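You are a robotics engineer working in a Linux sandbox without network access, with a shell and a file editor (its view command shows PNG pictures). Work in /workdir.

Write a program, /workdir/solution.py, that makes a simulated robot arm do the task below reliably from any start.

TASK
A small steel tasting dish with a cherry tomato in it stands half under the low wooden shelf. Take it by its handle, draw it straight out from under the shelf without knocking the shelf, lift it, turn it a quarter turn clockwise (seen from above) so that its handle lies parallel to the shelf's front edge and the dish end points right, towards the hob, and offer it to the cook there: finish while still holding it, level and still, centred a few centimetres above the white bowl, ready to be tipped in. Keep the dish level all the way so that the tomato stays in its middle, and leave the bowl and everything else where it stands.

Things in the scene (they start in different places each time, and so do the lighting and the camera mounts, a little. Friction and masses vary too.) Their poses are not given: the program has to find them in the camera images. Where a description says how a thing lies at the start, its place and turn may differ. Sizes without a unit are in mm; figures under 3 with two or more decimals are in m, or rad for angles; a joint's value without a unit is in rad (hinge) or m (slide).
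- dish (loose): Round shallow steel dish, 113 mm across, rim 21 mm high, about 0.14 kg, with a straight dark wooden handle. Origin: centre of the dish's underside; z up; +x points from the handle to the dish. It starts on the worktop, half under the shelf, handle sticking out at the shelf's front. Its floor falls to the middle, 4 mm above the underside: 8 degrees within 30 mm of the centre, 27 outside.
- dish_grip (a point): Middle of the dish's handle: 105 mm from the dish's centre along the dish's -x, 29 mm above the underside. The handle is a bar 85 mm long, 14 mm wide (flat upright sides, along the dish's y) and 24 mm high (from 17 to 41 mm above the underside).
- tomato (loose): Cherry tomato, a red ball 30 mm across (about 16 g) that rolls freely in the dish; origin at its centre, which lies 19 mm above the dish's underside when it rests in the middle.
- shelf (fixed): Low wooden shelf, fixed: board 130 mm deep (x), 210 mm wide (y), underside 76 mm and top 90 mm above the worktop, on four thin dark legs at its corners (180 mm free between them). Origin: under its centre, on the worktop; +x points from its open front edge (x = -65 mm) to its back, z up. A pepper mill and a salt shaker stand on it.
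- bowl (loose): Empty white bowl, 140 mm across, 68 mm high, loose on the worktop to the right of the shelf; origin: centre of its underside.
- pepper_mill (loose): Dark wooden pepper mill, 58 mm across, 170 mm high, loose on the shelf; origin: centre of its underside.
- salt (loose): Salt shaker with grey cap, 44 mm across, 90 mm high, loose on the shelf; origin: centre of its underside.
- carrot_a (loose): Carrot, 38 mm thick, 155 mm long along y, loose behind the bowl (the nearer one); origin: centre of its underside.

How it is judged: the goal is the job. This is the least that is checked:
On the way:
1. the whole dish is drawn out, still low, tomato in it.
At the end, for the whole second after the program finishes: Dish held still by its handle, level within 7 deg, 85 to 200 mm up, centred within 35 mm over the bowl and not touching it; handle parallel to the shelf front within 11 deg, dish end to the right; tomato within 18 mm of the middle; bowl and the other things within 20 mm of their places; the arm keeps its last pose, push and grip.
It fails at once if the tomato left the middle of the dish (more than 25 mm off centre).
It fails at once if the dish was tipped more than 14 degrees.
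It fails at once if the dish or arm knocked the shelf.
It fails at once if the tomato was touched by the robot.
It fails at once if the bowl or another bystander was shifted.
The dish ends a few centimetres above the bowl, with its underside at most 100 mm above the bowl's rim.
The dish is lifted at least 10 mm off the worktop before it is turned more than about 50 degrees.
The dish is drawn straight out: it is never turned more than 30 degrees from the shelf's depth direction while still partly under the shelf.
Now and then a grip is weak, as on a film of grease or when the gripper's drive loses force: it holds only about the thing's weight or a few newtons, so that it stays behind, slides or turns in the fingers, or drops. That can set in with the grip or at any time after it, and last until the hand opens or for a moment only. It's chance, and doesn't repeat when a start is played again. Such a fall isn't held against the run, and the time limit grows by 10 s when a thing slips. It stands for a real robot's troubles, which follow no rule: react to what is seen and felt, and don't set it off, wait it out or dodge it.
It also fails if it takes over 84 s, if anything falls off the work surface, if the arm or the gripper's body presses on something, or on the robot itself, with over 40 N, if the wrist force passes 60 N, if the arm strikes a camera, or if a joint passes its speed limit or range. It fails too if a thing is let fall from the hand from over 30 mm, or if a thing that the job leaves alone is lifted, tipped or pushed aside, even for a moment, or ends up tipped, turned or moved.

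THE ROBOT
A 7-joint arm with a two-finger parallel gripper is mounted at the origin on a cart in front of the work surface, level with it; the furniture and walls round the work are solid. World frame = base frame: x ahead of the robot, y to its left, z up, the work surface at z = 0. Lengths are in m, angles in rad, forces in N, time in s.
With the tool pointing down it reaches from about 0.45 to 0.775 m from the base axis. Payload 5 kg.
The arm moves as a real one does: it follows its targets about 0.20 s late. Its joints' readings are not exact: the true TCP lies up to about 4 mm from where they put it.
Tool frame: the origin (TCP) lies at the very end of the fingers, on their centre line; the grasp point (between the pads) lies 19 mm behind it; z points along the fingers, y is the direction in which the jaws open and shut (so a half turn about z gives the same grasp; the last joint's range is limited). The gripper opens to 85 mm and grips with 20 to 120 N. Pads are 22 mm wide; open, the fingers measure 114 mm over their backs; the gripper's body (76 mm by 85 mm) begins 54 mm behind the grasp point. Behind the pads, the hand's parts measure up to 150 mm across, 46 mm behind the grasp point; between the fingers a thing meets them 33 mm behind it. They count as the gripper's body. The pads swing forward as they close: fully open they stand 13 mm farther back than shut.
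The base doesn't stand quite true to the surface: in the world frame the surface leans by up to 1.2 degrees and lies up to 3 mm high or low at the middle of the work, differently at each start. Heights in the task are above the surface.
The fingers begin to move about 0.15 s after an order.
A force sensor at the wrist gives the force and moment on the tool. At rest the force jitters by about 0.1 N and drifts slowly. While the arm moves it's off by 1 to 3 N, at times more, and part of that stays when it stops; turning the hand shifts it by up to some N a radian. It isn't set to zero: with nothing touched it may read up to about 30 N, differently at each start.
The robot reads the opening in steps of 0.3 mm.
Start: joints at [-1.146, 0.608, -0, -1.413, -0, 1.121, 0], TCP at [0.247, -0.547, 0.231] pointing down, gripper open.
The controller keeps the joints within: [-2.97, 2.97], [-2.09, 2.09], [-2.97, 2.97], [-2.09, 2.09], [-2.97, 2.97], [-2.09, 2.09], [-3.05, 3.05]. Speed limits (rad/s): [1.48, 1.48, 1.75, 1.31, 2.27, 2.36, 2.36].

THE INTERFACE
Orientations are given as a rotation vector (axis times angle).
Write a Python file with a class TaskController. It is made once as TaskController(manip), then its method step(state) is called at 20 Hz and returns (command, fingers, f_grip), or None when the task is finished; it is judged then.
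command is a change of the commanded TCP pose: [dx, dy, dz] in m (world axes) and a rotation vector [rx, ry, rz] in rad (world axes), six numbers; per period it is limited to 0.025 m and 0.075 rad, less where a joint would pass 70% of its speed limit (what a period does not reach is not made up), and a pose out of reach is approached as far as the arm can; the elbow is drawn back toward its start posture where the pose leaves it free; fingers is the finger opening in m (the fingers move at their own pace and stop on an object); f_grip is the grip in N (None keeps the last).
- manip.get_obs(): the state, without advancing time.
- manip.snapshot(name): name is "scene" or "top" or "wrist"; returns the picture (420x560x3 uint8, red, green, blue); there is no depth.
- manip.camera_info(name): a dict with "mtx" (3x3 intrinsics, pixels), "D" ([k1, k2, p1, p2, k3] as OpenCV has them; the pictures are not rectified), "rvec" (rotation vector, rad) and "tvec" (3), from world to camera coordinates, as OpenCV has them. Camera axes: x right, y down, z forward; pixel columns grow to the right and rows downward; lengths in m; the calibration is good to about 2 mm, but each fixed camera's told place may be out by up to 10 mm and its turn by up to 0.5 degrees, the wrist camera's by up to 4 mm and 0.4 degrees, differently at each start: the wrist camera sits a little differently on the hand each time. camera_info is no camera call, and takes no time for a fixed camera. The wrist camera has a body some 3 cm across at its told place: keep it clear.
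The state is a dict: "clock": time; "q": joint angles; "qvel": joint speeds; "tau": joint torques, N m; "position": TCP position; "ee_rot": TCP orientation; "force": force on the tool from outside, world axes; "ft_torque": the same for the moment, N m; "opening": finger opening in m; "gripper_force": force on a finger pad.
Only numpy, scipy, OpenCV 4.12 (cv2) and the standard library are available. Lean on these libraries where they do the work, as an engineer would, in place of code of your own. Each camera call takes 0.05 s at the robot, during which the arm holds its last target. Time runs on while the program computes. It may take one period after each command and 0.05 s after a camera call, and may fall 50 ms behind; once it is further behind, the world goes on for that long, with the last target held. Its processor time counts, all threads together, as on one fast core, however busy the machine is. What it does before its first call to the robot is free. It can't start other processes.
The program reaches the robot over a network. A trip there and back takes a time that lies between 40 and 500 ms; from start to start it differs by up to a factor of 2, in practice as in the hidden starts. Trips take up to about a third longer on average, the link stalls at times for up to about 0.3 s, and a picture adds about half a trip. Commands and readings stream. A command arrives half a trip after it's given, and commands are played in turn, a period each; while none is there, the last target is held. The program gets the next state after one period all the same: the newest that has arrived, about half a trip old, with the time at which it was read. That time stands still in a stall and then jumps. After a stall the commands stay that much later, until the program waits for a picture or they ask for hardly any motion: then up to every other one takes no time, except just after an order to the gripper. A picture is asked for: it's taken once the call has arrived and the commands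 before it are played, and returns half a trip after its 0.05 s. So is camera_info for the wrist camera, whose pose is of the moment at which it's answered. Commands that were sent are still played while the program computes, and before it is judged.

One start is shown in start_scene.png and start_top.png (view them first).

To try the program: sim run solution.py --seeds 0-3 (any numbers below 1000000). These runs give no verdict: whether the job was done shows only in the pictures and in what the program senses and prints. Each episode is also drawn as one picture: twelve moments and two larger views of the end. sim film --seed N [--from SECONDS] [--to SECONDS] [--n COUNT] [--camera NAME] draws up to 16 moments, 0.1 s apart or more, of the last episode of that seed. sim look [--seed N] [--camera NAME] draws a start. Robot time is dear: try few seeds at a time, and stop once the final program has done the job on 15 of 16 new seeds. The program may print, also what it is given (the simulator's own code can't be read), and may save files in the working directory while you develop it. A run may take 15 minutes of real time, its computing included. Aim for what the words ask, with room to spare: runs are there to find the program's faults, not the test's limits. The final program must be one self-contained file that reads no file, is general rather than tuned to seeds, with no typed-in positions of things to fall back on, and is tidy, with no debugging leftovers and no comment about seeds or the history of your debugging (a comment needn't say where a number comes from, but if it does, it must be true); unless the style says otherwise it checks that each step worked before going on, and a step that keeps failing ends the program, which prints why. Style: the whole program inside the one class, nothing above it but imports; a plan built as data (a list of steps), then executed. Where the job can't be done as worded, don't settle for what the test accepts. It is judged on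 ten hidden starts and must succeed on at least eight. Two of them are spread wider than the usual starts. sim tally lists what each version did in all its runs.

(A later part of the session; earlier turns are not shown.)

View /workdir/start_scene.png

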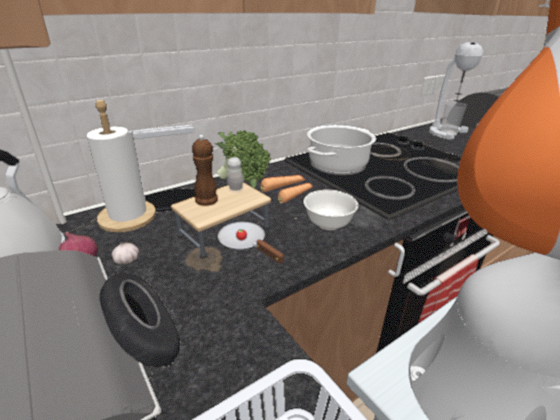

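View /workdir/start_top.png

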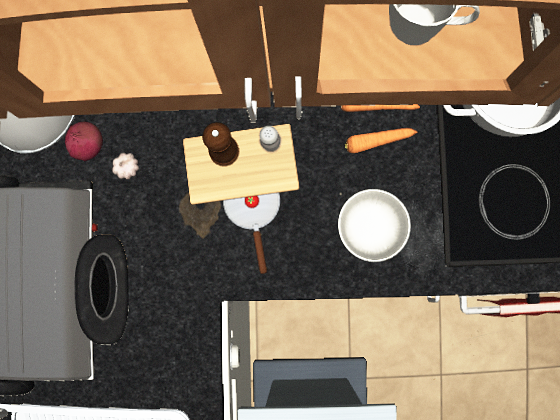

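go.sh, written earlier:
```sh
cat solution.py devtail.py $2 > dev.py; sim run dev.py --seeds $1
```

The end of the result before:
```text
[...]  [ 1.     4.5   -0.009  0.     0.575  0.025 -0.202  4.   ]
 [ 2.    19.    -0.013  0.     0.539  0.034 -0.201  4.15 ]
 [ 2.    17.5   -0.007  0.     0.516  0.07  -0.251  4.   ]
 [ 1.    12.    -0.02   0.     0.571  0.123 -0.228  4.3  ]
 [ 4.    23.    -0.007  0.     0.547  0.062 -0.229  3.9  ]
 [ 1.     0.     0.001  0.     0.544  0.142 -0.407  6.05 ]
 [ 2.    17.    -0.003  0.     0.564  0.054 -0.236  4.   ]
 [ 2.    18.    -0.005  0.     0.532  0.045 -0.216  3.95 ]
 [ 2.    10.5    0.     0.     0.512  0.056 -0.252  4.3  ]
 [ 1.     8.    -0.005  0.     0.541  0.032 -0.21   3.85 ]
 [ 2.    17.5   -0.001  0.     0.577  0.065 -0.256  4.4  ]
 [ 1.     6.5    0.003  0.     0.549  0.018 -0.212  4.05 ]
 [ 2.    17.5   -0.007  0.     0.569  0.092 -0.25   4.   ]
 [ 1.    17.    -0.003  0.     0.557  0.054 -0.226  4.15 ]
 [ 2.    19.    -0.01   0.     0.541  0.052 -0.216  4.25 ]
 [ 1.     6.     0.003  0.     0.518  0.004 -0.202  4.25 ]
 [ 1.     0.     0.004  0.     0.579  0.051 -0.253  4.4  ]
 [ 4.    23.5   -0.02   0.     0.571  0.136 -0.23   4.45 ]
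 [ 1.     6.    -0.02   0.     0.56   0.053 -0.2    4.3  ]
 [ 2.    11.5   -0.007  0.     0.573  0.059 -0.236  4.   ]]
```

```bash
cd /workdir; cat solution.py; awk 'length>120' solution.py | wc -l; python3 -m pyflakes solution.py 2>/dev/null
```

```bash
cd /workdir; cat > inj2.py <<'E'

Dev = TaskController
class TaskController(Dev):
    """pretends the dish had been 7 mm higher in the hand, to exercise levelling"""
    def lift(s):
        s.grip.rim=s.in_hand(s.held_rim()+[0,0,.007]); yield from super().lift()
E
sh go.sh 74 inj2.py
```

```text
from collections import deque
from types import SimpleNamespace

import cv2
import numpy as np
from scipy.ndimage import gaussian_filter1d
from scipy.optimize import least_squares
from scipy.spatial.transform import Rotation


class TaskController:
    """Draws the tasting dish from under the shelf and offers it above the bowl.

    The top camera gives the layout; the wrist camera refines it and then watches the dish in the hand.
    A hand pose is (x, y, z, yaw, lean): the TCP, the heading of the tool's x axis, and how far the hand
    leans from upright towards that heading. Leaning lets the fingers come nearer to the base than the
    arm could bring them upright. Actions are generators that yield one command each period.
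    """

    DT = 0.05

    # The things, and the part of the worktop in which they are looked for
    DISH_RADIUS, DISH_RIM, TOMATO_RADIUS = 0.0565, 0.021, 0.015
    HANDLE_SPAN, HANDLE_WIDTH, HANDLE_TOP = (0.0625, 0.1475), 0.014, 0.041
    SHELF_TOP = 0.090
    BOWL_RADIUS, BOWL_RIM = 0.070, 0.068
    SEARCH_CENTRE, SEARCH_SIZE = (0.55, 0.0), (0.36, 0.76)

    # The robot; the elbow's limit keeps the wrist a least distance from the base axis
    PADS_BEHIND_TCP, WRIST_BEHIND_TCP, MIN_WRIST_RADIUS = 0.019, 0.300, 0.419

    # The handling
    GRIP_PLACES, GRIP_HEIGHT = (0.095, 0.088, 0.082), 0.031  # from the dish's centre, best first; above its underside
    JAWS_OPEN, FIRM_GRIP, LIGHT_GRIP = 0.046, 100.0, 30.0
    HOVER, SKIM, SHELF_GAP, CARRY_HEIGHT = 0.065, 0.007, 0.020, 0.110
    BUMP_FORCE, SLIP_MOMENT = 12.0, 0.06
    LEVEL_WITHIN, CORRECTABLE_DROOP = np.radians(3), np.radians(12)
    MAX_FAILURES = 4

    class StepFailed(Exception):
        """A step did not have its intended result."""

    class DishDroops(StepFailed):
        """The carried dish has turned a little in the fingers, nose down."""

    class JobLost(StepFailed):
        """Something went wrong that another try cannot put right."""

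    def __init__(self, manip):
        self.manip = manip
        self.state = self.pose = self.wrist_camera = None
        self.shelf = self.dish = self.bowl = self.grip = None
        self.jaws, self.grip_force = self.JAWS_OPEN, self.FIRM_GRIP
        self.moments = deque(maxlen=4)  # the latest readings of the nose-down moment about the jaws' axis
        self.commands = self.execute(self.build_plan())

    def step(self, state):
        self.state = state
        self.moments.append(-self.measured_rotation().inv().apply(state["ft_torque"])[1])
        command = next(self.commands, None)
        return None if command is None else (command, self.jaws, self.grip_force)

    # ---------------------------------------------------------------- the plan

    def build_plan(self):
        """A step is an action, its check, and its recoveries: (kind of failure, remedy, step to resume at)."""
        relevel = (self.DishDroops, self.level_dish, "offer")
        regrip = (self.StepFailed, self.put_down, "locate")
        steps = [
            ("survey", self.pause, self.read_layout, [(self.StepFailed, self.pause, "survey")]),
            ("approach", self.approach, self.check_arrived, [(self.StepFailed, self.pause, "approach")]),
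            ("locate", self.locate_dish, self.check_arrived, [(self.StepFailed, self.settle, "locate")]),
            ("straddle", self.straddle_handle, self.check_arrived, [(self.StepFailed, self.back_off, "locate")]),
            ("grip", self.close_jaws, self.check_gripped, [regrip]),
            ("skim", self.skim, self.check_skimming, [regrip]),
            ("draw", self.draw_out, self.check_drawn_out, [regrip]),
            ("lift", self.lift, self.check_carried, [relevel, regrip]),
            ("offer", self.carry_to_bowl, self.check_offered, [relevel, regrip]),
        ]
        return [SimpleNamespace(**dict(zip(("name", "action", "check", "recoveries"), step))) for step in steps]

    def execute(self, plan):
        axis = self.measured_rotation().as_matrix()[:, 0]
        self.pose = np.r_[self.state["position"], np.arctan2(axis[1], axis[0]), -np.arcsin(axis[2])]
        self.read_wrist_camera_mount()
        names = [step.name for step in plan]
        failures = dict.fromkeys(names, 0)
        index = 0
        while index < len(plan):
            step = plan[index]
            try:
                yield from step.action()
                step.check()
                index += 1
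            except self.StepFailed as reason:
                print(f"{self.state['clock']:.1f} s: step '{step.name}' failed: {reason}")
                failures[step.name] += 1
                remedy, resume = next(how for kind, *how in step.recoveries if isinstance(reason, kind))
                try:
                    yield from remedy()
                except self.StepFailed as second_reason:
                    print(f"Giving up, the recovery failed too: {second_reason}")
                    return
                if isinstance(reason, self.JobLost) or failures[step.name] >= self.MAX_FAILURES:
                    print(f"Giving up at step '{step.name}': {reason}")
                    return
                index = names.index(resume)
        print("Done: the dish is offered above the bowl.")

    def require(self, condition, reason):
        if not condition:
            raise self.StepFailed(reason)

    # ---------------------------------------------------------------- actions

    def pause(self, seconds=0.2):
        for _ in range(round(seconds / self.DT)):
            yield np.zeros(6)

    def approach(self):
        """Swings round close to the base, clear of the shelf and of the cupboards above the worktop."""
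        goal = self.hover_pose()
        yield from self.swing(self.at_inner_reach(goal) + [0, 0, 0.045, 0, 0], speed=0.4, spin=0.8)
        yield from self.move(goal, speed=0.15)
        yield from self.settle()

    def locate_dish(self):
        """Finds the dish with the wrist camera, looking again if it was not straight above the handle."""
        for _ in range(3):
            ground = self.dish.ground if self.grip else None
            dish = next(self.find_dishes(self.wrist_view(), self.dish.centre, (0.16, 0.10), self.dish.yaw, ground), None)
            self.require(dish, "the wrist camera does not see the dish")
            shift = dish.centre - self.dish.centre
            if not self.grip:
                # The dish is still untouched: what the top camera was out by for it, it was out by for the others.
                self.shelf.front += shift
                self.bowl += shift
            self.dish = dish
            if np.linalg.norm(shift) < 0.012:
                return
            yield from self.move(self.hover_pose(), speed=0.12)
            yield from self.settle()
        raise self.StepFailed("the dish is not seen twice in the same place")

    def straddle_handle(self):
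        goal = self.choose_grip_pose()
        yield from self.move(goal + [0, 0, 0.045, 0, 0], speed=0.10)
        yield from self.move(goal, speed=0.07)
        yield from self.settle()

    def close_jaws(self):
        """Closes slowly, so that a handle a little off centre is eased over and not knocked."""
        self.grip_force = self.FIRM_GRIP
        for opening in np.linspace(self.JAWS_OPEN, 0.008, 26):
            self.jaws = opening
            yield np.zeros(6)
        self.jaws = 0.0
        yield from self.wait_until(lambda: self.state["gripper_force"] > 0.8 * self.FIRM_GRIP, 1.5)
        yield from self.pause()

    def skim(self):
        """Raises the dish just off the worktop, where a poor grip shows and does no harm."""
        yield from self.move(self.pose + [0, 0, self.SKIM, 0, 0], speed=0.02, watch=self.feel_grip)
        yield from self.settle(self.feel_grip)

    def draw_out(self):
        """Draws along the shelf's depth direction, as far as is needed or as the arm can."""
        goal = self.drawn(self.pose, self.possible_draw(self.pose, self.needed_draw()))
        yield from self.move(goal, speed=0.07, watch=self.feel_load)
        yield from self.settle(self.feel_load)

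    def lift(self):
        goal = self.grip.resting_pose + [0, 0, self.CARRY_HEIGHT, 0, 0]
        yield from self.move(goal, speed=0.08, watch=self.feel_load)
        yield from self.settle(self.feel_load)

    def carry_to_bowl(self):
        # Turning shifts the force sensor's zero, so the dish's moment is not watched here.
        yield from self.swing(self.offer_pose(), speed=0.14, spin=0.7, watch=self.feel_grip)
        yield from self.settle(self.feel_grip)

    def level_dish(self):
        """Leans the hand back about the pads by as much as the dish droops."""
        pads = np.array([0, 0, -self.PADS_BEHIND_TCP])
        goal = self.pose - [0, 0, 0, 0, self.grip.droop]
        goal[:3] += self.in_world(self.pose, pads) - self.in_world(goal, pads)
        turn_in_hand = self.rotation(goal).inv() * self.rotation(self.pose)
        self.grip.rim = pads + turn_in_hand.apply(self.grip.rim - pads)
        yield from self.move(self.within_reach(goal), speed=0.05)

    def put_down(self):
        """Returns the dish to the worktop and lets go of it, ready for a fresh grip."""
        resting = self.grip.resting_pose
        if self.pose[2] > resting[2] + 0.9 * self.CARRY_HEIGHT:
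            yield from self.swing(np.r_[resting[:2], self.pose[2], resting[3:]], speed=0.14, spin=0.7)
        # A dish that slipped while drawn lies somewhere between where it was last seen and where the hand got to.
        self.dish.centre = self.dish.centre + (self.pose[:2] - resting[:2]) / 2
        self.grip_force = self.LIGHT_GRIP  # lets a dish that has turned in the fingers lie down flat
        yield from self.move(np.r_[self.pose[:2], resting[2], self.pose[3:]], speed=0.06)
        yield from self.settle()
        yield from self.back_off()

    def back_off(self):
        self.jaws = self.JAWS_OPEN
        yield from self.wait_until(lambda: self.state["opening"] > self.JAWS_OPEN - 0.004, 2.0)
        hover = self.hover_pose()
        yield from self.move(np.r_[self.pose[:2], hover[2], self.pose[3:]], speed=0.10, guarded=False)
        yield from self.move(hover, speed=0.12)
        yield from self.settle()

    # ---------------------------------------------------------------- checks

    def read_layout(self):
        view = self.top_view()
        dishes = self.find_dishes(view, self.SEARCH_CENTRE, self.SEARCH_SIZE, yaw=0.0, ground=0.0)
        pairs = ((dish, self.find_shelf_front(view, dish)) for dish in dishes)
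        self.dish, self.shelf = next(((dish, shelf) for dish, shelf in pairs if shelf), (None, None))
        self.require(self.dish, "no dish is seen half under a shelf")
        self.bowl = self.find_bowl(view)
        self.require(self.bowl is not None, "the bowl is not seen")

    def check_arrived(self):
        self.require(self.lag() < 0.004, "the hand did not get to its goal")

    def check_gripped(self):
        seen_rim = np.r_[self.dish.centre, self.dish.ground + self.DISH_RIM]
        self.grip = SimpleNamespace(resting_pose=self.pose.copy(), rim=self.in_hand(seen_rim))
        self.feel_grip()
        self.grip.rim = self.see_rim_in_hand(self.wrist_view())

    def check_skimming(self):
        self.check_unmoved(self.wrist_view())
        self.grip.moment = np.mean(self.moments)

    def check_drawn_out(self):
        view = self.wrist_view()
        self.check_unmoved(view)
        self.dish.centre = self.held_rim()[:2]
        self.grip.resting_pose[:2] = self.pose[:2]
        self.require(self.needed_draw() < 0.4 * self.SHELF_GAP, "the arm cannot draw the dish clear with this grip")
        self.check_tomato(view)

    def check_carried(self):
        self.check_arrived()
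        view = self.wrist_view()
        moved = self.in_world(self.pose, self.see_rim_in_hand(view)) - self.held_rim()
        lever = np.linalg.norm(self.grip.rim - [0, 0, -self.PADS_BEHIND_TCP])
        self.grip.droop = -moved[2] / lever
        self.require(np.linalg.norm(moved[:2]) < 0.015 and self.grip.droop < self.CORRECTABLE_DROOP,
                     "the dish has slipped in the fingers")
        if self.grip.droop > self.LEVEL_WITHIN:
            raise self.DishDroops(f"the dish droops by {np.degrees(self.grip.droop):.1f} degrees")
        self.check_tomato(view)

    def check_offered(self):
        self.check_carried()
        if np.linalg.norm(self.held_rim()[:2] - self.bowl) > 0.030:
            raise self.JobLost("the arm cannot hold the dish over the middle of the bowl")

    def check_unmoved(self, view):
        self.check_arrived()
        moved = np.linalg.norm(self.see_rim_in_hand(view) - self.grip.rim)
        self.require(moved < 0.004, f"the dish has moved {moved * 1000:.0f} mm in the fingers")

    def check_tomato(self, view):
        """The wrist camera sees the near half of the dish: there must be red in it, and only near the middle."""
        rim = self.held_rim()
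        plane = self.grid(rim[:2], (0.1, 0.1), 0.001)
        rgb = self.colours(view, plane, rim[2])
        distance = np.linalg.norm(plane - rim[:2], axis=-1)
        red = (rgb[..., 0] > 1.8 * rgb[..., 1] + 10) & (distance < 0.048)
        if red.sum() < 10 or np.percentile(distance[red], 95) > self.TOMATO_RADIUS + 0.018:
            raise self.JobLost("the tomato is not in the middle of the dish")

    def feel_grip(self):
        self.require(abs(self.state["opening"] - self.HANDLE_WIDTH) < 0.005, "the handle is not between the pads")
        self.require(self.state["gripper_force"] > 0.4 * self.FIRM_GRIP, "the grip is weak")

    def feel_load(self):
        """A dish that turns in the fingers no longer hangs on the wrist with its full moment."""
        self.feel_grip()
        self.require(max(self.moments) > self.grip.moment - self.SLIP_MOMENT, "the dish's weight is no longer felt")

    # ---------------------------------------------------------------- where the hand should go

    @staticmethod
    def heading(angle):
        return np.stack([np.cos(angle), np.sin(angle)], axis=-1)

    @staticmethod
    def rotation(pose):
        return Rotation.from_euler("ZYX", [pose[3], pose[4], np.pi])

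    def in_hand(self, point):
        return self.rotation(self.pose).inv().apply(point - self.pose[:3])

    def in_world(self, pose, point):
        return pose[:3] + self.rotation(pose).apply(point)

    def held_rim(self):
        return self.in_world(self.pose, self.grip.rim)

    def wrist(self, pose):
        return self.in_world(pose, [0, 0, -self.WRIST_BEHIND_TCP])[:2]

    def in_reach(self, pose):
        return np.linalg.norm(self.wrist(pose)) >= self.MIN_WRIST_RADIUS

    def at_inner_reach(self, pose):
        """The pose, moved along the wrist's radius until that is the least allowed."""
        wrist = self.wrist(pose)
        return pose + np.r_[wrist * (self.MIN_WRIST_RADIUS / np.linalg.norm(wrist) - 1), 0, 0, 0]

    def within_reach(self, pose):
        return pose if self.in_reach(pose) else self.at_inner_reach(pose)

    def depth_in_shelf(self, point):
        return (point[:2] - self.shelf.front) @ self.heading(self.shelf.yaw)

    def drawn(self, pose, distance):
        return pose - np.r_[distance * self.heading(self.shelf.yaw), 0, 0, 0]

    def needed_draw(self):
        return max(0.0, self.depth_in_shelf(self.dish.centre) + self.DISH_RADIUS + self.SHELF_GAP)

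    def possible_draw(self, pose, wanted):
        """How much of a draw can be made before the wrist meets the circle of its least radius."""
        wrist = self.wrist(pose)
        ahead = wrist @ self.heading(self.shelf.yaw)
        half_chord = np.sqrt(max(0.0, self.MIN_WRIST_RADIUS ** 2 - wrist @ wrist + ahead ** 2))
        return np.clip(ahead - half_chord, 0.0, wanted)

    def grip_poses(self, place):
        """The hand poses that put the pads at that place on the handle, from upright to well leaned."""
        pads = np.r_[self.dish.centre - place * self.heading(self.dish.yaw), self.dish.ground + self.GRIP_HEIGHT]
        poses = [np.r_[pads, self.dish.yaw, lean] for lean in np.radians(np.arange(0, 30.1, 0.5))]
        return [np.r_[self.in_world(pose, [0, 0, self.PADS_BEHIND_TCP]), pose[3:]] for pose in poses]

    def clears_shelf(self, pose):
        """The wrist camera clears the board and sees the dish past it; it and the wrist stay short of the mill."""
        camera = self.in_world(pose, self.wrist_camera.place)
        depth, above = self.depth_in_shelf(camera), camera[2] - self.dish.ground - self.SHELF_TOP
        if depth > -0.030:
            hidden_from = -depth * (self.SHELF_TOP - self.DISH_RIM) / max(above, 0.001)
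            if depth > 0.020 or above < 0.034 or self.depth_in_shelf(self.dish.centre) - hidden_from > 0.030:
                return False
        return self.depth_in_shelf(self.wrist(pose)) < -0.020

    def choose_grip_pose(self):
        """The first grip that clears the shelf and draws the dish out in one go, or else the one that draws farthest."""
        poses = [pose for place in self.GRIP_PLACES for pose in self.grip_poses(place)
                 if self.in_reach(pose) and self.clears_shelf(pose)]
        if not poses:
            raise self.JobLost("the handle cannot be reached without touching the shelf")
        wanted = self.needed_draw()
        return max(poses, key=lambda pose: self.possible_draw(pose, wanted))

    def hover_pose(self):
        poses = self.grip_poses(self.GRIP_PLACES[0])
        return next(filter(self.in_reach, poses), poses[-1]) + [0, 0, self.HOVER, 0, 0]

    def offer_pose(self):
        pose = np.r_[0, 0, self.pose[2], self.shelf.yaw - np.pi / 2, self.pose[4]]
        pose[:2] = self.bowl - self.in_world(pose, self.grip.rim)[:2]
        return self.within_reach(pose)

    # ---------------------------------------------------------------- motion

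    def measured_rotation(self):
        return Rotation.from_rotvec(self.state["ee_rot"])

    def lag(self):
        """How far the hand is from its commanded pose, a turn counting as the arc it makes at 0.1 m."""
        turn = (self.measured_rotation() * self.rotation(self.pose).inv()).magnitude()
        return np.linalg.norm(self.state["position"] - self.pose[:3]) + 0.1 * turn

    def wait_until(self, condition, seconds, watch=None):
        for _ in range(round(seconds / self.DT)):
            if watch:
                watch()
            if condition():
                return
            yield np.zeros(6)

    def settle(self, watch=None):
        yield from self.wait_until(lambda: self.lag() < 0.0005, 1.5, watch)

    def follow(self, path, speed, spin, watch, guarded):
        """Runs along path(0..1) with a minimum-jerk profile that peaks at the given speed or spin."""
        strides = np.diff([path(s) for s in np.linspace(0, 1, 21)], axis=0)
        length, turn = (np.linalg.norm(part, axis=1).sum() for part in (strides[:, :3], strides[:, 3:]))
        if length + turn < 1e-4:
            return
        seconds = max(0.6, 1.875 * length / speed, 1.875 * turn / spin)
        force = np.array(self.state["force"])
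        for t in np.linspace(0, 1, int(seconds / self.DT) + 2)[1:]:
            if guarded:
                self.require(np.linalg.norm(self.state["force"] - force) < self.BUMP_FORCE, "the hand met something")
            if watch:
                watch()
            before, self.pose = self.pose, path(t ** 3 * (10 - 15 * t + 6 * t ** 2))
            twist = self.rotation(self.pose) * self.rotation(before).inv()
            yield np.r_[self.pose[:3] - before[:3], twist.as_rotvec()]

    def move(self, goal, speed, watch=None, guarded=True):
        start = self.pose
        yield from self.follow(lambda s: start + s * (goal - start), speed, 0.5, watch, guarded)

    def swing(self, goal, speed, spin, watch=None):
        """Takes the wrist round the base, near the smaller of its two radii for most of the way."""
        start = self.pose
        (radius0, bearing0), (radius1, bearing1) = (
            (np.hypot(x, y), np.arctan2(y, x)) for x, y in (self.wrist(start), self.wrist(goal)))

        def path(s):
            pose = start + s * (goal - start)
            radius = radius0 + (radius1 - radius0) * (s ** 3 if radius1 > radius0 else 1 - (1 - s) ** 2)
            pose[:2] += radius * self.heading(bearing0 + s * (bearing1 - bearing0)) - self.wrist(pose)
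            return pose

        yield from self.follow(path, speed, spin, watch, guarded=True)

    # ---------------------------------------------------------------- vision

    def camera(self, name):
        info = self.manip.camera_info(name)
        rotation = Rotation.from_rotvec(np.ravel(info["rvec"])).inv()
        return SimpleNamespace(rotation=rotation, eye=-rotation.apply(np.ravel(info["tvec"])),
                               mtx=np.array(info["mtx"]), distortion=np.array(info["D"]))

    def read_wrist_camera_mount(self):
        camera = self.camera("wrist")
        self.wrist_camera = SimpleNamespace(place=self.in_hand(camera.eye), mtx=camera.mtx, distortion=camera.distortion,
                                            turn=self.rotation(self.pose).inv() * camera.rotation)

    def top_view(self):
        return SimpleNamespace(image=np.float32(self.manip.snapshot("top")), **vars(self.camera("top")))

    def wrist_view(self):
        """A wrist picture, for a hand that has settled at its commanded pose."""
        mount = self.wrist_camera
        return SimpleNamespace(image=np.float32(self.manip.snapshot("wrist")), mtx=mount.mtx, distortion=mount.distortion,
                               rotation=self.rotation(self.pose) * mount.turn, eye=self.in_world(self.pose, mount.place))

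    @staticmethod
    def colours(view, xy, height):
        """The colours that a view shows at the points xy of a level plane; NaN outside the picture."""
        points = np.insert(np.reshape(xy, (-1, 2)), 2, height, axis=1)
        in_camera = view.rotation.inv().apply(points - view.eye)
        pixels = cv2.projectPoints(in_camera, np.zeros(3), np.zeros(3), view.mtx, view.distortion)[0]
        pixels = pixels.reshape(np.shape(xy)).astype(np.float32)
        return cv2.remap(view.image, pixels, None, cv2.INTER_LINEAR, borderValue=(np.nan,) * 3)

    @staticmethod
    def grid(centre, size, pitch):
        axes = [c + np.arange(-s / 2, s / 2 + pitch / 2, pitch) for c, s in zip(centre, size)]
        return np.stack(np.meshgrid(*axes, indexing="ij"), axis=-1)

    @staticmethod
    def whiteness(rgb):
        return np.clip(2 * rgb.min(axis=-1) - rgb.max(axis=-1), 0, None)

    @staticmethod
    def brownness(rgb):
        return np.clip((rgb[..., 0] - rgb[..., 1]) / (rgb[..., 0] + rgb[..., 1] + 20), 0, 0.25)

    @staticmethod
    def woodiness(rgb):
        return np.clip(np.minimum(rgb[..., 1] - rgb[..., 2], rgb[..., 1] - 70), 0, 70)

    def edges(self, view, height, feature, starts, directions, span):
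        """On each of some short lines, the point where a feature falls most steeply, if it does fall."""
        lines = starts[:, None] + directions[:, None] * np.linspace(-span, span, 81)[:, None]
        profile = feature(self.colours(view, lines, height))
        in_picture = np.isfinite(profile).all(axis=1)
        profile = np.nan_to_num(profile)
        steepest = gaussian_filter1d(profile, 2, axis=1, order=1).argmin(axis=1)
        contrast = profile.max(axis=1) - profile[:, -8:].mean(axis=1)
        return lines[np.arange(len(lines)), steepest][in_picture & (contrast > 0.3 * contrast.max())]

    def find_discs(self, view, centre, size, radius, height, facing=None):
        """The likeliest places of a bright disc on a dark ground; judged by its side towards `facing`, if given."""
        pitch = radius / 20
        plane = self.grid(centre, np.add(size, 2.5 * radius), pitch)
        white = np.nan_to_num(self.whiteness(self.colours(view, plane, height)))
        offsets = self.grid((0, 0), (2.5, 2.5), pitch / radius)
        distance = np.linalg.norm(offsets, axis=-1)
        wanted = True if facing is None else offsets @ facing > 0.3
        inside = wanted & (distance > 0.6) & (distance < 1.0)
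        outside = wanted & (distance > 1.0) & (distance < 1.25)
        kernel = np.float32(inside / inside.sum() - 2 * outside / outside.sum())
        score = cv2.matchTemplate(white, kernel, cv2.TM_CCORR)
        for _ in range(6):
            column, row = cv2.minMaxLoc(score)[3]
            yield plane[row + len(kernel) // 2, column + len(kernel) // 2]
            cv2.circle(score, (column, row), 12, float(score.min()), cv2.FILLED)

    def fit_rim(self, view, centre, radius, height, angles, least_share):
        """A bright, level rim: its centre if it lies at that height, and its centre as told by its apparent size."""
        rays, circle = self.heading(angles), np.r_[centre, radius]
        tolerance = 2 * (view.eye[2] - height) / view.mtx[0, 0]
        for span in (0.012, 0.006):
            points = self.edges(view, height, self.whiteness, circle[:2] + circle[2] * rays, rays, span)
            if len(points) < 10:
                return None
            fit = least_squares(lambda c: np.linalg.norm(points - c[:2], axis=1) - c[2], circle,
                                loss="cauchy", f_scale=tolerance / 3, x_scale=0.01)
            circle = fit.x
        if np.sum(np.abs(fit.fun) < tolerance) < least_share * len(angles) or abs(circle[2] / radius - 1) > 0.2:
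            return None
        in_space = view.eye + (np.r_[circle[:2], height] - view.eye) * radius / circle[2]
        return SimpleNamespace(on_plane=circle[:2], in_space=in_space, size_error=abs(circle[2] / radius - 1))

    def fit_dish_rim(self, view, centre, height, yaw):
        handle_side = yaw + np.pi + np.radians(np.linspace(-80, 80, 120))
        return self.fit_rim(view, centre, self.DISH_RADIUS, height, handle_side, 0.3)

    def find_handle(self, view, centre, height, yaw):
        """The yaw of the dish, from the direction in which its brown handle lies."""
        yaws = yaw + np.radians(np.arange(-40, 40.1, 0.25))
        radii = np.linspace(self.HANDLE_SPAN[0] + 0.008, self.HANDLE_SPAN[1] - 0.008, 20)
        middle = centre - self.heading(yaws)[:, None] * radii[:, None]
        half_width = self.heading(yaws + np.pi / 2)[:, None] * self.HANDLE_WIDTH / 2
        score = np.zeros(len(yaws))
        for side in (-1.7, -1.3, -0.7, -0.3, 0.3, 0.7, 1.3, 1.7):
            brown = np.nan_to_num(self.brownness(self.colours(view, middle + side * half_width, height)))
            score += np.sign(1 - abs(side)) * brown.mean(axis=1) / 4
        score = gaussian_filter1d(score, 3)
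        return yaws[score.argmax()] if score.max() > 0.04 else None

    def find_dishes(self, view, centre, size, yaw, ground):
        """Whatever in a window has the dish's rim and handle; a ground height of None is told by the rim's size."""
        rim_height = (ground or 0.0) + self.DISH_RIM
        for guess in self.find_discs(view, centre, size, self.DISH_RADIUS, rim_height, -self.heading(yaw)):
            rim = self.fit_dish_rim(view, guess, rim_height, yaw)
            if not rim or rim.size_error > 0.08:
                continue
            if ground is None:
                dish = SimpleNamespace(centre=rim.in_space[:2], ground=rim.in_space[2] - self.DISH_RIM)
            else:
                dish = SimpleNamespace(centre=rim.on_plane, ground=ground)
            dish.yaw = self.find_handle(view, dish.centre, dish.ground + self.HANDLE_TOP, yaw)
            if dish.yaw is not None:
                yield dish

    def find_shelf_front(self, view, dish):
        """The wooden edge that runs across the dish: a point on it and the direction into the shelf."""
        starts = dish.centre + np.linspace(-0.075, 0.075, 50)[:, None] * self.heading(dish.yaw + np.pi / 2)
        outward = np.tile(-self.heading(dish.yaw), (len(starts), 1))
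        points = self.edges(view, self.SHELF_TOP, self.woodiness, starts, outward, 0.035)
        if len(points) < 30:
            return None
        dx, dy, x, y = map(float, cv2.fitLine(np.float32(points * 1000), cv2.DIST_L1, 0, 0.01, 0.001).ravel())
        shelf = SimpleNamespace(front=np.array([x, y]) / 1000, yaw=np.arctan2(-dx * np.sign(dy), abs(dy)))
        on_line = np.abs((points - shelf.front) @ self.heading(shelf.yaw)) < 0.002
        return shelf if on_line.sum() >= 30 else None

    def find_bowl(self, view):
        for guess in self.find_discs(view, self.SEARCH_CENTRE, self.SEARCH_SIZE, self.BOWL_RADIUS, self.BOWL_RIM):
            rim = self.fit_rim(view, guess, self.BOWL_RADIUS, self.BOWL_RIM, np.linspace(0, 2 * np.pi, 80), 0.6)
            if rim and rim.size_error < 0.08:
                return rim.on_plane
        return None

    def see_rim_in_hand(self, view):
        """The centre of the held dish's rim, in the tool frame."""
        expected = self.held_rim()
        rim = self.fit_dish_rim(view, expected[:2], expected[2], self.pose[3])
        self.require(rim, "the dish is not where the hand should hold it")
        return self.in_hand(rim.in_space)
5
```

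```text
seed 74: ran (23.72 s, 0.07 s of it while the program computed)
  peaks (forces smoothed over 0.04 s; joint_speed as a share of its limit): {'wrist_N': 3.78, 'joint_speed': 0.38}
  printed:
    517_58 shelf yaw 3.8 dish [0.5207 0.0512] 6.5 bowl [ 0.4529 -0.1555]
    dish [0.5263 0.0688] ground -0.0011 yaw 6.8 lean 13.0
    16.5 s: step 'lift' failed: the dish droops by 4.6 degrees
    Done: the dish is offered above the bowl.
    scene: tomato-bowl mm [0. 0.] 800
    survey@0.0 approach@0.2 locate@4.8 straddle@6.0 grip@8.6 skim@10.2 draw@11.3 lift@13.7 offer@17.6 min q4 -2.069
    moved [0.7 0.8 0.6 7.6 2.9] load min -0.006
seed 74 drawn, picture: /workdir/pics/film_22_74.png
1 run
```

```bash
cd /workdir; python3 - <<'E'
s=open('solution.py').read()
def rep(a,b):
    global s
    assert s.count(a)==1,(s.count(a),a); s=s.replace(a,b)
rep("""            dish = next(self.find_dishes(self.wrist_view(), self.dish.centre, (0.16, 0.10), self.dish.yaw, ground), None)
""","""            view = self.wrist_view()
            dish = next(self.find_dishes(view, self.dish.centre, (0.16, 0.10), self.dish.yaw, ground), None)
""")
rep("The first grip that clears the shelf and draws the dish out in one go, or else the one that draws farthest.","Of the grips that clear the shelf, the first that draws the dish right out, or else the farthest.")
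rep("""        camera = self.camera("wrist")
        self.wrist_camera = SimpleNamespace(place=self.in_hand(camera.eye), mtx=camera.mtx, distortion=camera.distortion,
                                            turn=self.rotation(self.pose).inv() * camera.rotation)
""","""        camera = self.camera("wrist")
        self.wrist_camera = SimpleNamespace(mtx=camera.mtx, distortion=camera.distortion,
                                            place=self.in_hand(camera.eye),
                                            turn=self.rotation(self.pose).inv() * camera.rotation)
""")
rep("""        return SimpleNamespace(image=np.float32(self.manip.snapshot("wrist")), mtx=mount.mtx, distortion=mount.distortion,
                               rotation=self.rotation(self.pose) * mount.turn, eye=self.in_world(self.pose, mount.place))
""","""        return SimpleNamespace(image=np.float32(self.manip.snapshot("wrist")),
                               mtx=mount.mtx, distortion=mount.distortion,
                               eye=self.in_world(self.pose, mount.place),
                               rotation=self.rotation(self.pose) * mount.turn)
""")
rep("""        if np.sum(np.abs(fit.fun) < tolerance) < least_share * len(angles) or abs(circle[2] / radius - 1) > 0.2:
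""","""        size_error = abs(circle[2] / radius - 1)
        if np.sum(np.abs(fit.fun) < tolerance) < least_share * len(angles) or size_error > 0.2:
""")
rep("size_error=abs(circle[2] / radius - 1))","size_error=size_error)")
open('solution.py','w').write(s)
E
awk 'length>120' solution.py; sim run solution.py --seeds 2000-2007
```

```text
seed 2000: ran (22.2 s, 0.08 s of it while the program computed)
  peaks (forces smoothed over 0.04 s; joint_speed as a share of its limit): {'wrist_N': 3.83, 'joint_speed': 0.42}
  printed:
    Done: the dish is offered above the bowl.
seed 2001: ran (22.58 s, 0.08 s of it while the program computed)
  peaks (forces smoothed over 0.04 s; joint_speed as a share of its limit): {'wrist_N': 3.71, 'joint_speed': 0.4}
  printed:
    Done: the dish is offered above the bowl.
seed 2002: ran (22.33 s, 0.07 s of it while the program computed)
  peaks (forces smoothed over 0.04 s; joint_speed as a share of its limit): {'wrist_N': 3.46, 'joint_speed': 0.43}
  printed:
    Done: the dish is offered above the bowl.
seed 2003: ran (30.61 s, 0.1 s of it while the program computed)
  peaks (forces smoothed over 0.04 s; joint_speed as a share of its limit): {'wrist_N': 3.18, 'joint_speed': 0.39}
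  printed:
    11.9 s: step 'draw' failed: the arm cannot draw the dish clear with this grip
    Done: the dish is offered above the bowl.
seed 2004: ran (21.85 s, 0.07 s of it while the program computed)
  peaks (forces smoothed over 0.04 s; joint_speed as a share of its limit): {'wrist_N': 3.15, 'joint_speed': 0.39}
  printed:
    Done: the dish is offered above the bowl.
seed 2005: ran (22.18 s, 0.08 s of it while the program computed)
  peaks (forces smoothed over 0.04 s; joint_speed as a share of its limit): {'wrist_N': 4.29, 'joint_speed': 0.36}
  printed:
    Done: the dish is offered above the bowl.
seed 2006: ran (23.55 s, 0.08 s of it while the program computed)
  peaks (forces smoothed over 0.04 s; joint_speed as a share of its limit): {'wrist_N': 3.41, 'joint_speed': 0.42}
  printed:
    Done: the dish is offered above the bowl.
seed 2007: ran (28.45 s, 0.07 s of it while the program computed)
  peaks (forces smoothed over 0.04 s; joint_speed as a share of its limit): {'wrist_N': 3.9, 'joint_speed': 0.42}
  printed:
    9.5 s: step 'grip' failed: the grip is weak
    Done: the dish is offered above the bowl.
seed 2000 drawn, picture: /workdir/pics/film_30_2000.png
seed 2001 drawn, picture: /workdir/pics/film_30_2001.png
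seed 2002 drawn, picture: /workdir/pics/film_30_2002.png
seed 2003 drawn, picture: /workdir/pics/film_30_2003.png
seed 2004 drawn, picture: /workdir/pics/film_30_2004.png
seed 2005 drawn, picture: /workdir/pics/film_30_2005.png
seed 2006 drawn, picture: /workdir/pics/film_30_2006.png
seed 2007 drawn, picture: /workdir/pics/film_30_2007.png
8 run
```

```bash
cd /workdir; cat > ends.py <<'E'
import cv2,sys,numpy as np
o=[]
for f in sys.argv[1:]:
    im=cv2.imread(f); sc=cv2.resize(im[450+40:450+160,900+70:900+230],(400,300),interpolation=cv2.INTER_CUBIC)
    t=np.hstack([sc,cv2.resize(im[675:,:600],(240,300)),cv2.resize(im[675+100:675+350,600+170:600+480],(372,300))])
    t=cv2.convertScaleAbs(t,alpha=1.3); cv2.putText(t,f[-8:-4],(5,25),0,.8,(0,255,0),2); o.append(t)
cv2.imwrite('m.png',np.vstack([np.hstack(o[i:i+2]) for i in range(0,len(o),2)]))
E
python3 ends.py pics/film_30_200?.png
```

View /workdir/m.png

View /workdir/pics/film_30_2003.png

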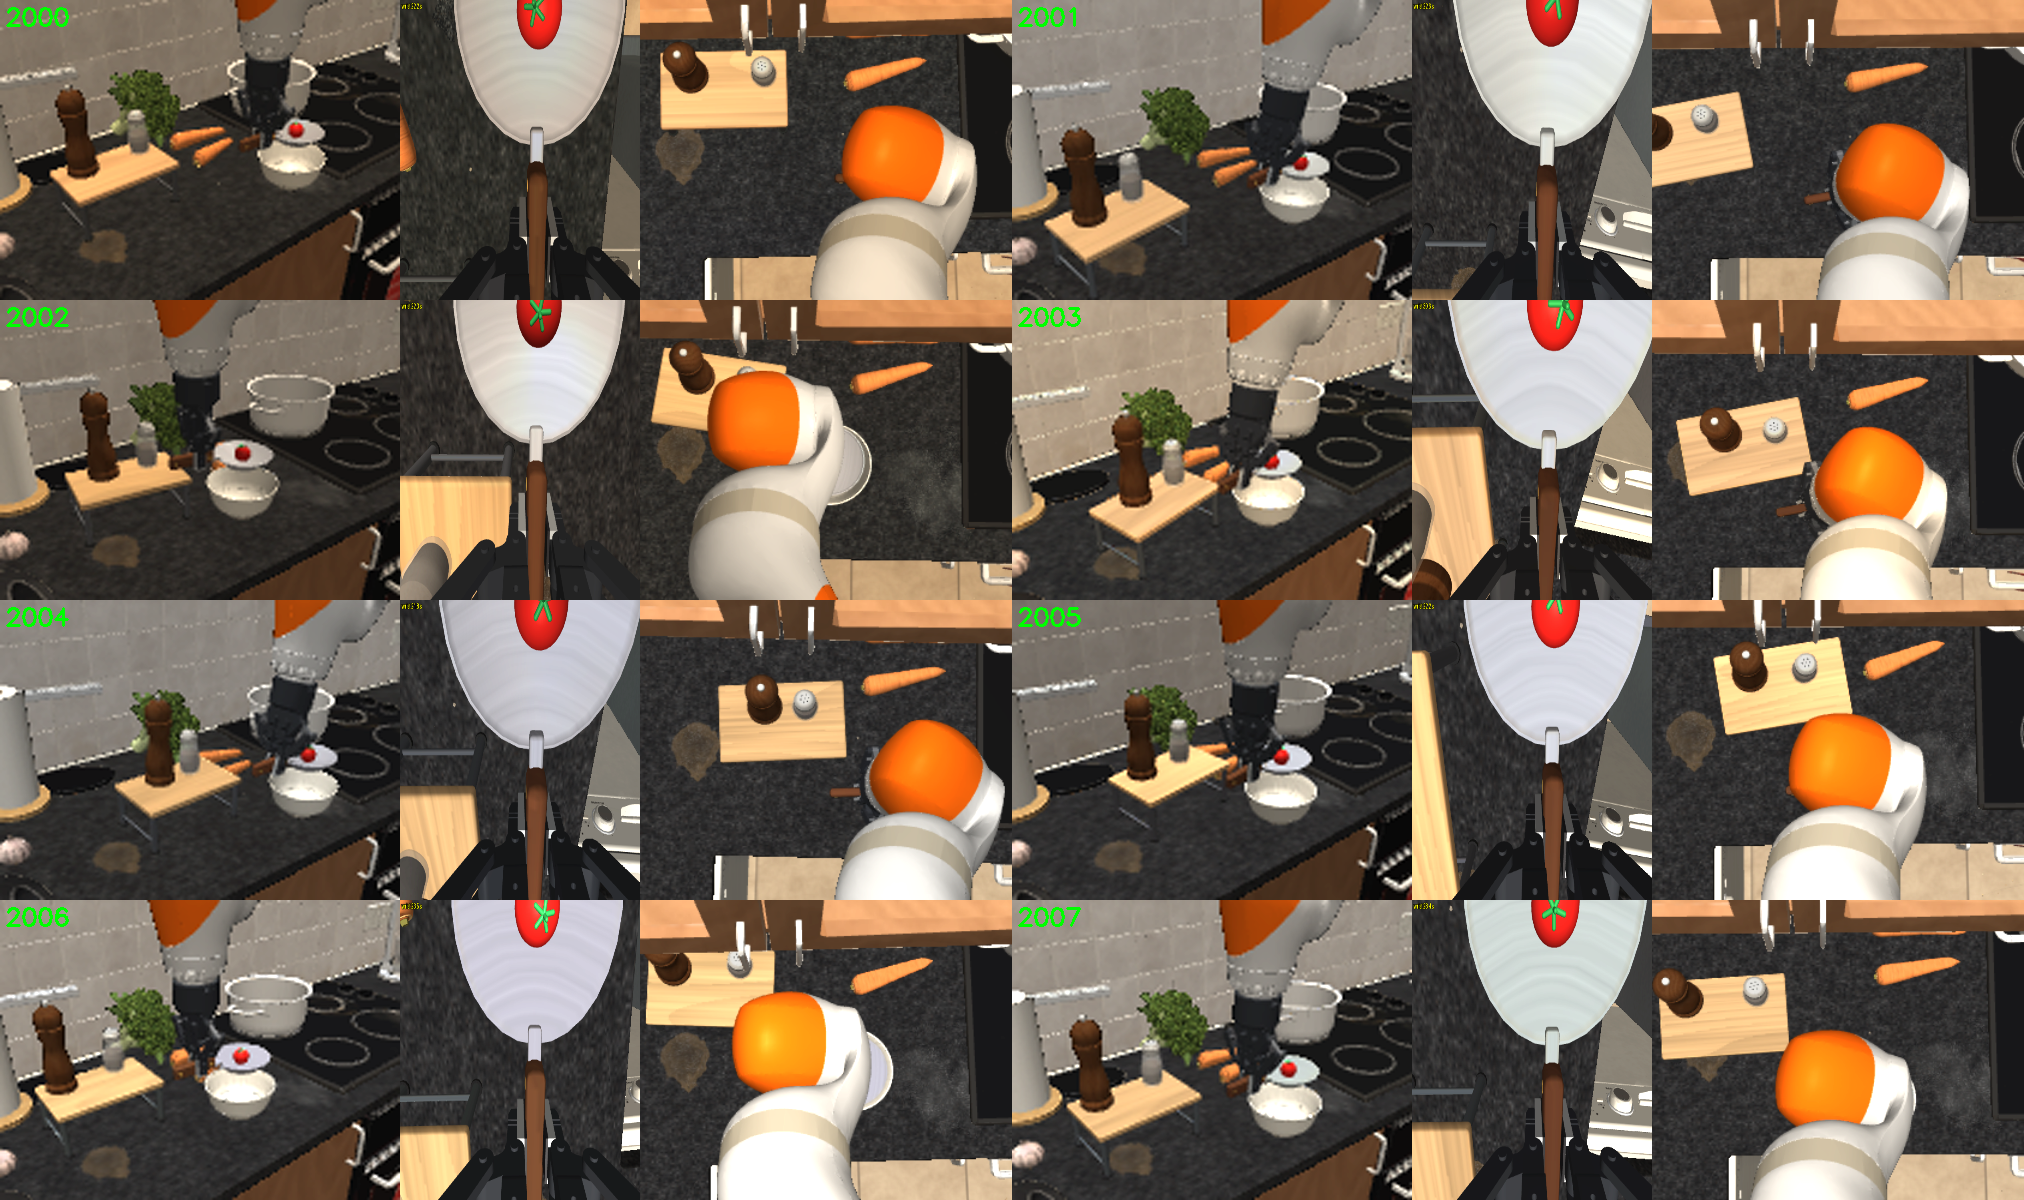

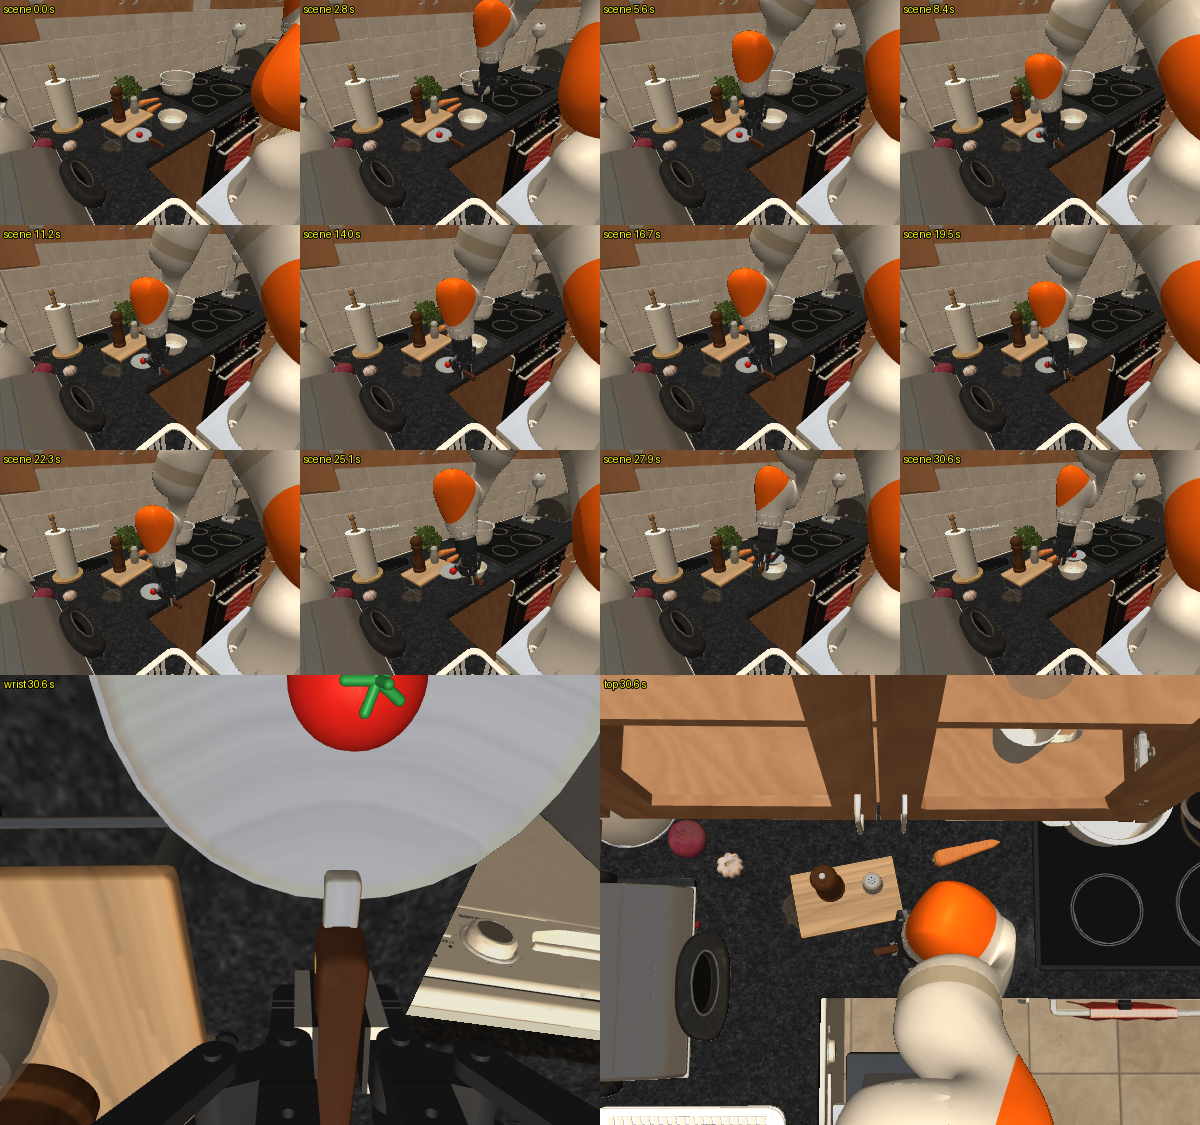

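```bash
cd /workdir; sim run solution.py --seeds 2008-2015 | grep -v printed; python3 ends.py $(ls pics/film_*_200[89].png pics/film_*_201[0-5].png)
```

View /workdir/m.png

```text
seed 2008: ran (22.14 s, 0.07 s of it while the program computed)
  peaks (forces smoothed over 0.04 s; joint_speed as a share of its limit): {'wrist_N': 3.37, 'joint_speed': 0.42}
    Done: the dish is offered above the bowl.
seed 2009: ran (21.07 s, 0.08 s of it while the program computed)
  peaks (forces smoothed over 0.04 s; joint_speed as a share of its limit): {'wrist_N': 3.52, 'joint_speed': 0.41}
    Done: the dish is offered above the bowl.
seed 2010: ran (22.27 s, 0.07 s of it while the program computed)
  peaks (forces smoothed over 0.04 s; joint_speed as a share of its limit): {'wrist_N': 3.37, 'joint_speed': 0.41}
    Done: the dish is offered above the bowl.
seed 2011: ran (28.56 s, 0.07 s of it while the program computed)
  peaks (forces smoothed over 0.04 s; joint_speed as a share of its limit): {'wrist_N': 3.77, 'joint_speed': 0.41}
    9.9 s: step 'skim' failed: the grip is weak
    Done: the dish is offered above the bowl.
seed 2012: ran (22.75 s, 0.06 s of it while the program computed)
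  peaks (forces smoothed over 0.04 s; joint_speed as a share of its limit): {'wrist_N': 3.48, 'joint_speed': 0.41}
    Done: the dish is offered above the bowl.
seed 2013: ran (22.52 s, 0.08 s of it while the program computed)
  peaks (forces smoothed over 0.04 s; joint_speed as a share of its limit): {'wrist_N': 3.27, 'joint_speed': 0.4}
    Done: the dish is offered above the bowl.
seed 2014: ran (23.65 s, 0.07 s of it while the program computed)
  peaks (forces smoothed over 0.04 s; joint_speed as a share of its limit): {'wrist_N': 3.83, 'joint_speed': 0.41}
    Done: the dish is offered above the bowl.
seed 2015: ran (22.52 s, 0.07 s of it while the program computed)
  peaks (forces smoothed over 0.04 s; joint_speed as a share of its limit): {'wrist_N': 3.83, 'joint_speed': 0.4}
    Done: the dish is offered above the bowl.
seed 2008 drawn, picture: /workdir/pics/film_38_2008.png
seed 2009 drawn, picture: /workdir/pics/film_38_2009.png
seed 2010 drawn, picture: /workdir/pics/film_38_2010.png
seed 2011 drawn, picture: /workdir/pics/film_38_2011.png
seed 2012 drawn, picture: /workdir/pics/film_38_2012.png
seed 2013 drawn, picture: /workdir/pics/film_38_2013.png
seed 2014 drawn, picture: /workdir/pics/film_38_2014.png
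seed 2015 drawn, picture: /workdir/pics/film_38_2015.png
8 run
```

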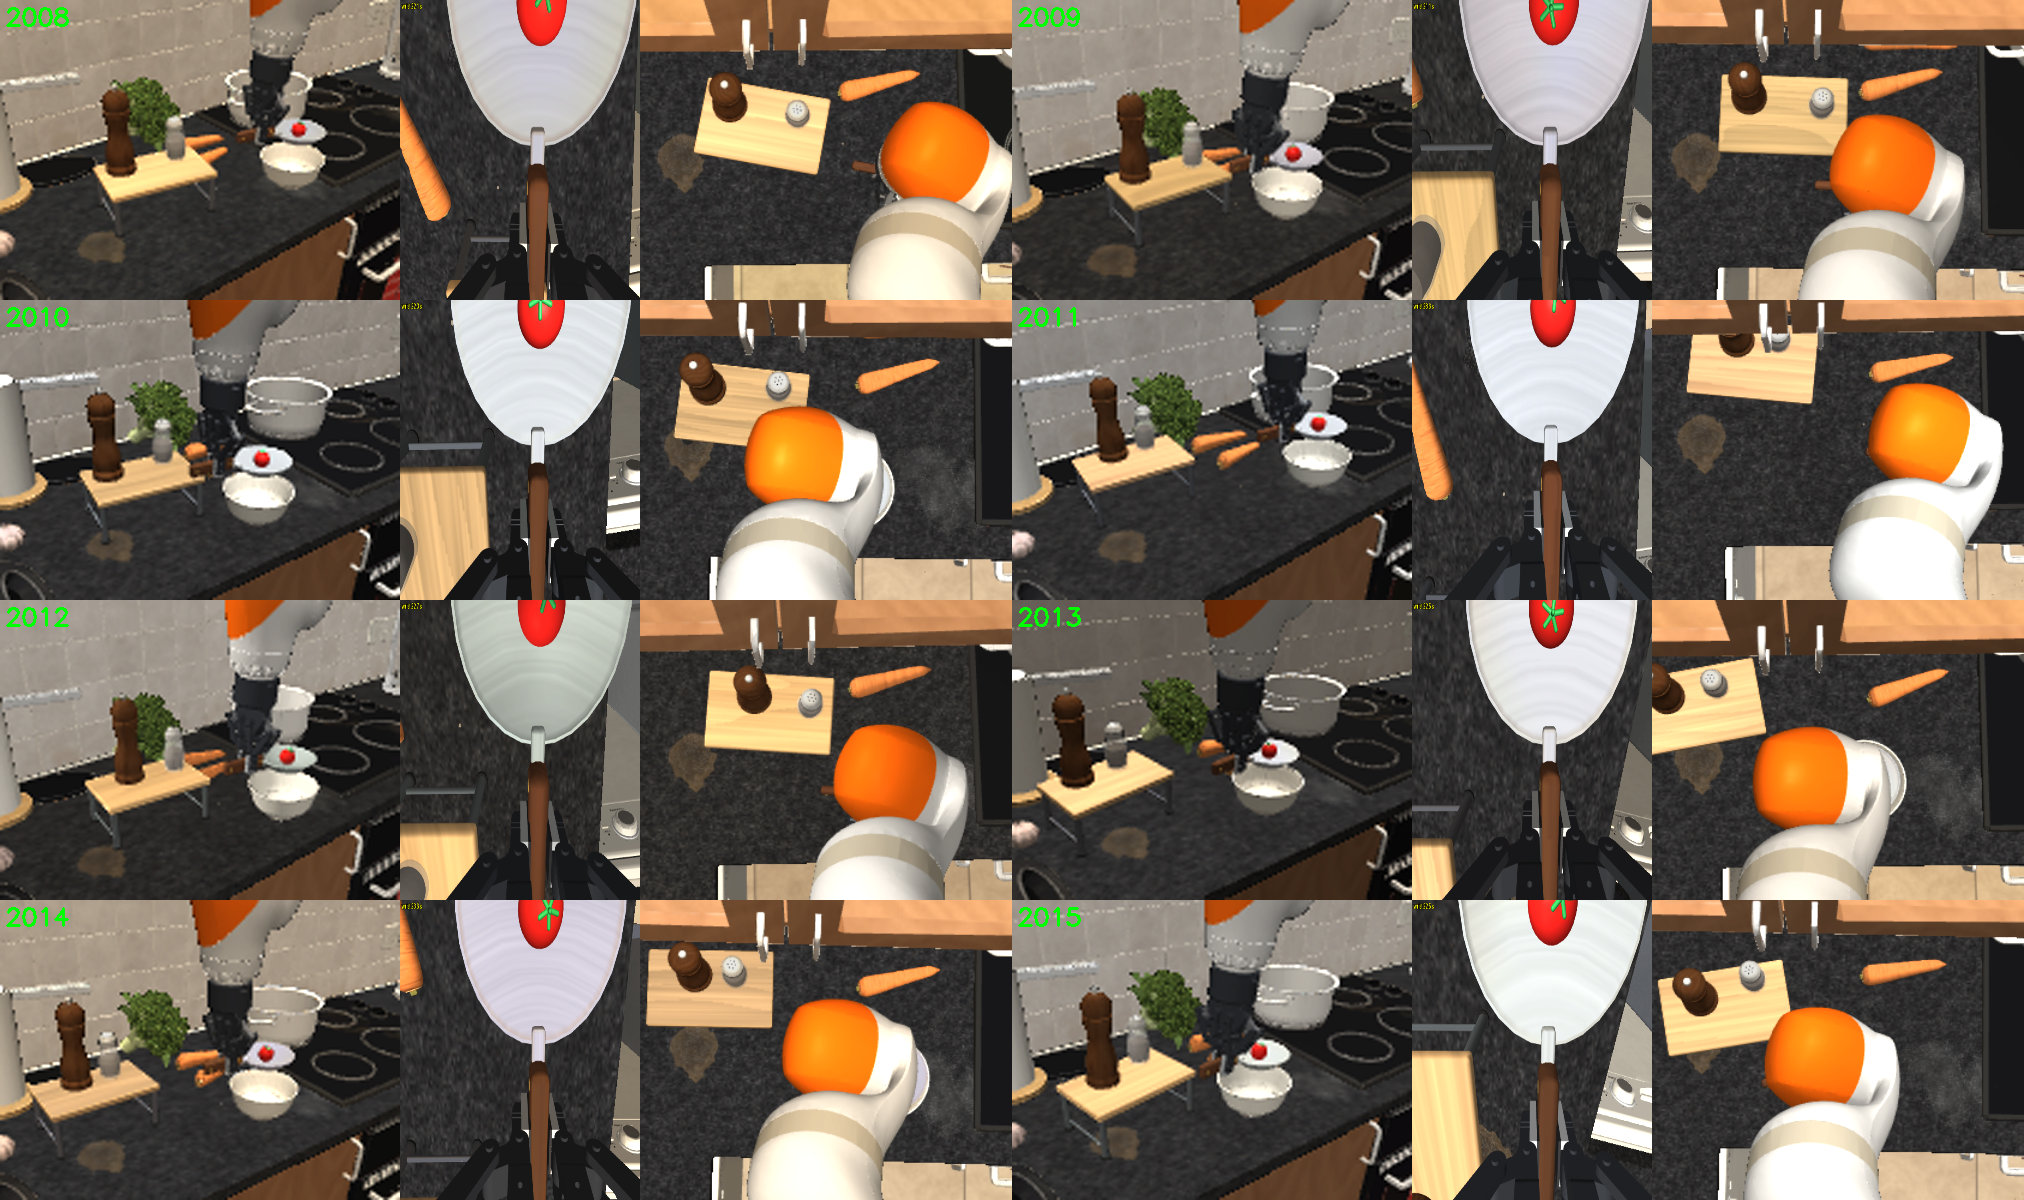

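```bash
cd /workdir; sim film --seed 2003 --from 0 --to 30.5 --n 2 --camera top; sim tally; mkdir -p dev; mv probe.py mont.py rect.py t1.py t2.py t3.py show.py ends.py dev.py devtail.py inj.py inj2.py go.sh m.png m2.png m3.png d dev/; rm -rf __pycache__; ls
```

View /workdir/pics/part_3_2003.png

```text
picture: /workdir/pics/part_3_2003.png
version 1, probe.py: 1 runs, on seeds 0; peak wrist force 0 N, highest fall 0 mm, largest shift of a thing to be left alone 0 mm
version 2, probe.py: 5 runs, on seeds 1-5; peak wrist force 0 N, highest fall 0 mm, largest shift of a thing to be left alone 1 mm
version 3, dev.py: 5 runs, on seeds 0,3-4,11,74; peak wrist force 4 N, highest fall 0 mm, largest shift of a thing to be left alone 0 mm
version 4, dev.py: 6 runs, on seeds 100-105; peak wrist force 4 N, highest fall 1 mm, largest shift of a thing to be left alone 0 mm
version 5, dev.py: 4 runs, on seeds 3,11,100-101; peak wrist force 4 N, highest fall 4 mm, largest shift of a thing to be left alone 0 mm
version 6, dev.py: 1 runs, on seeds 74; peak wrist force 4 N, highest fall 0 mm, largest shift of a thing to be left alone 0 mm
version 7, solution.py as it stands: 16 runs, on seeds 2000-2015; peak wrist force 4 N, highest fall 0 mm, largest shift of a thing to be left alone 0 mm
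dev
pics
solution.py
start_scene.png
start_top.png
```

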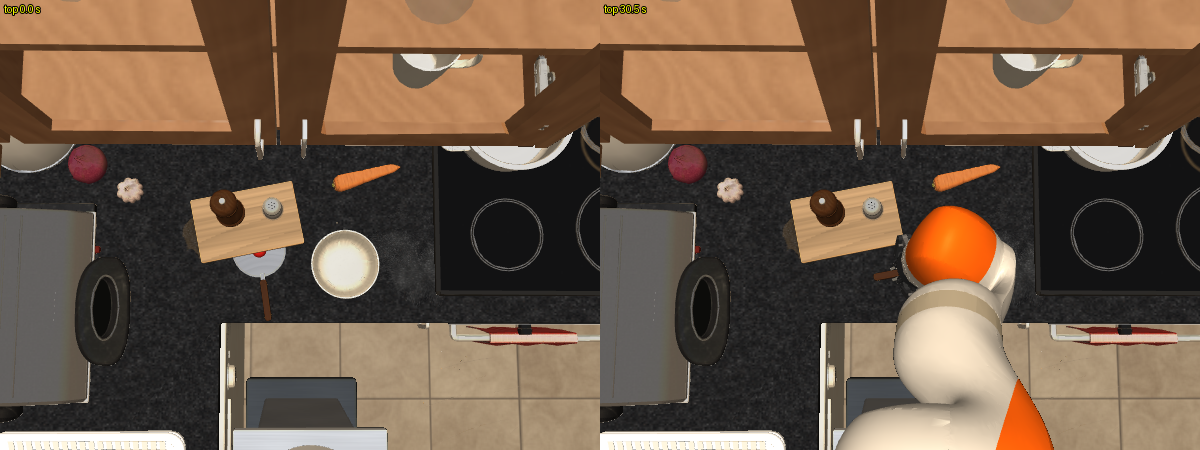

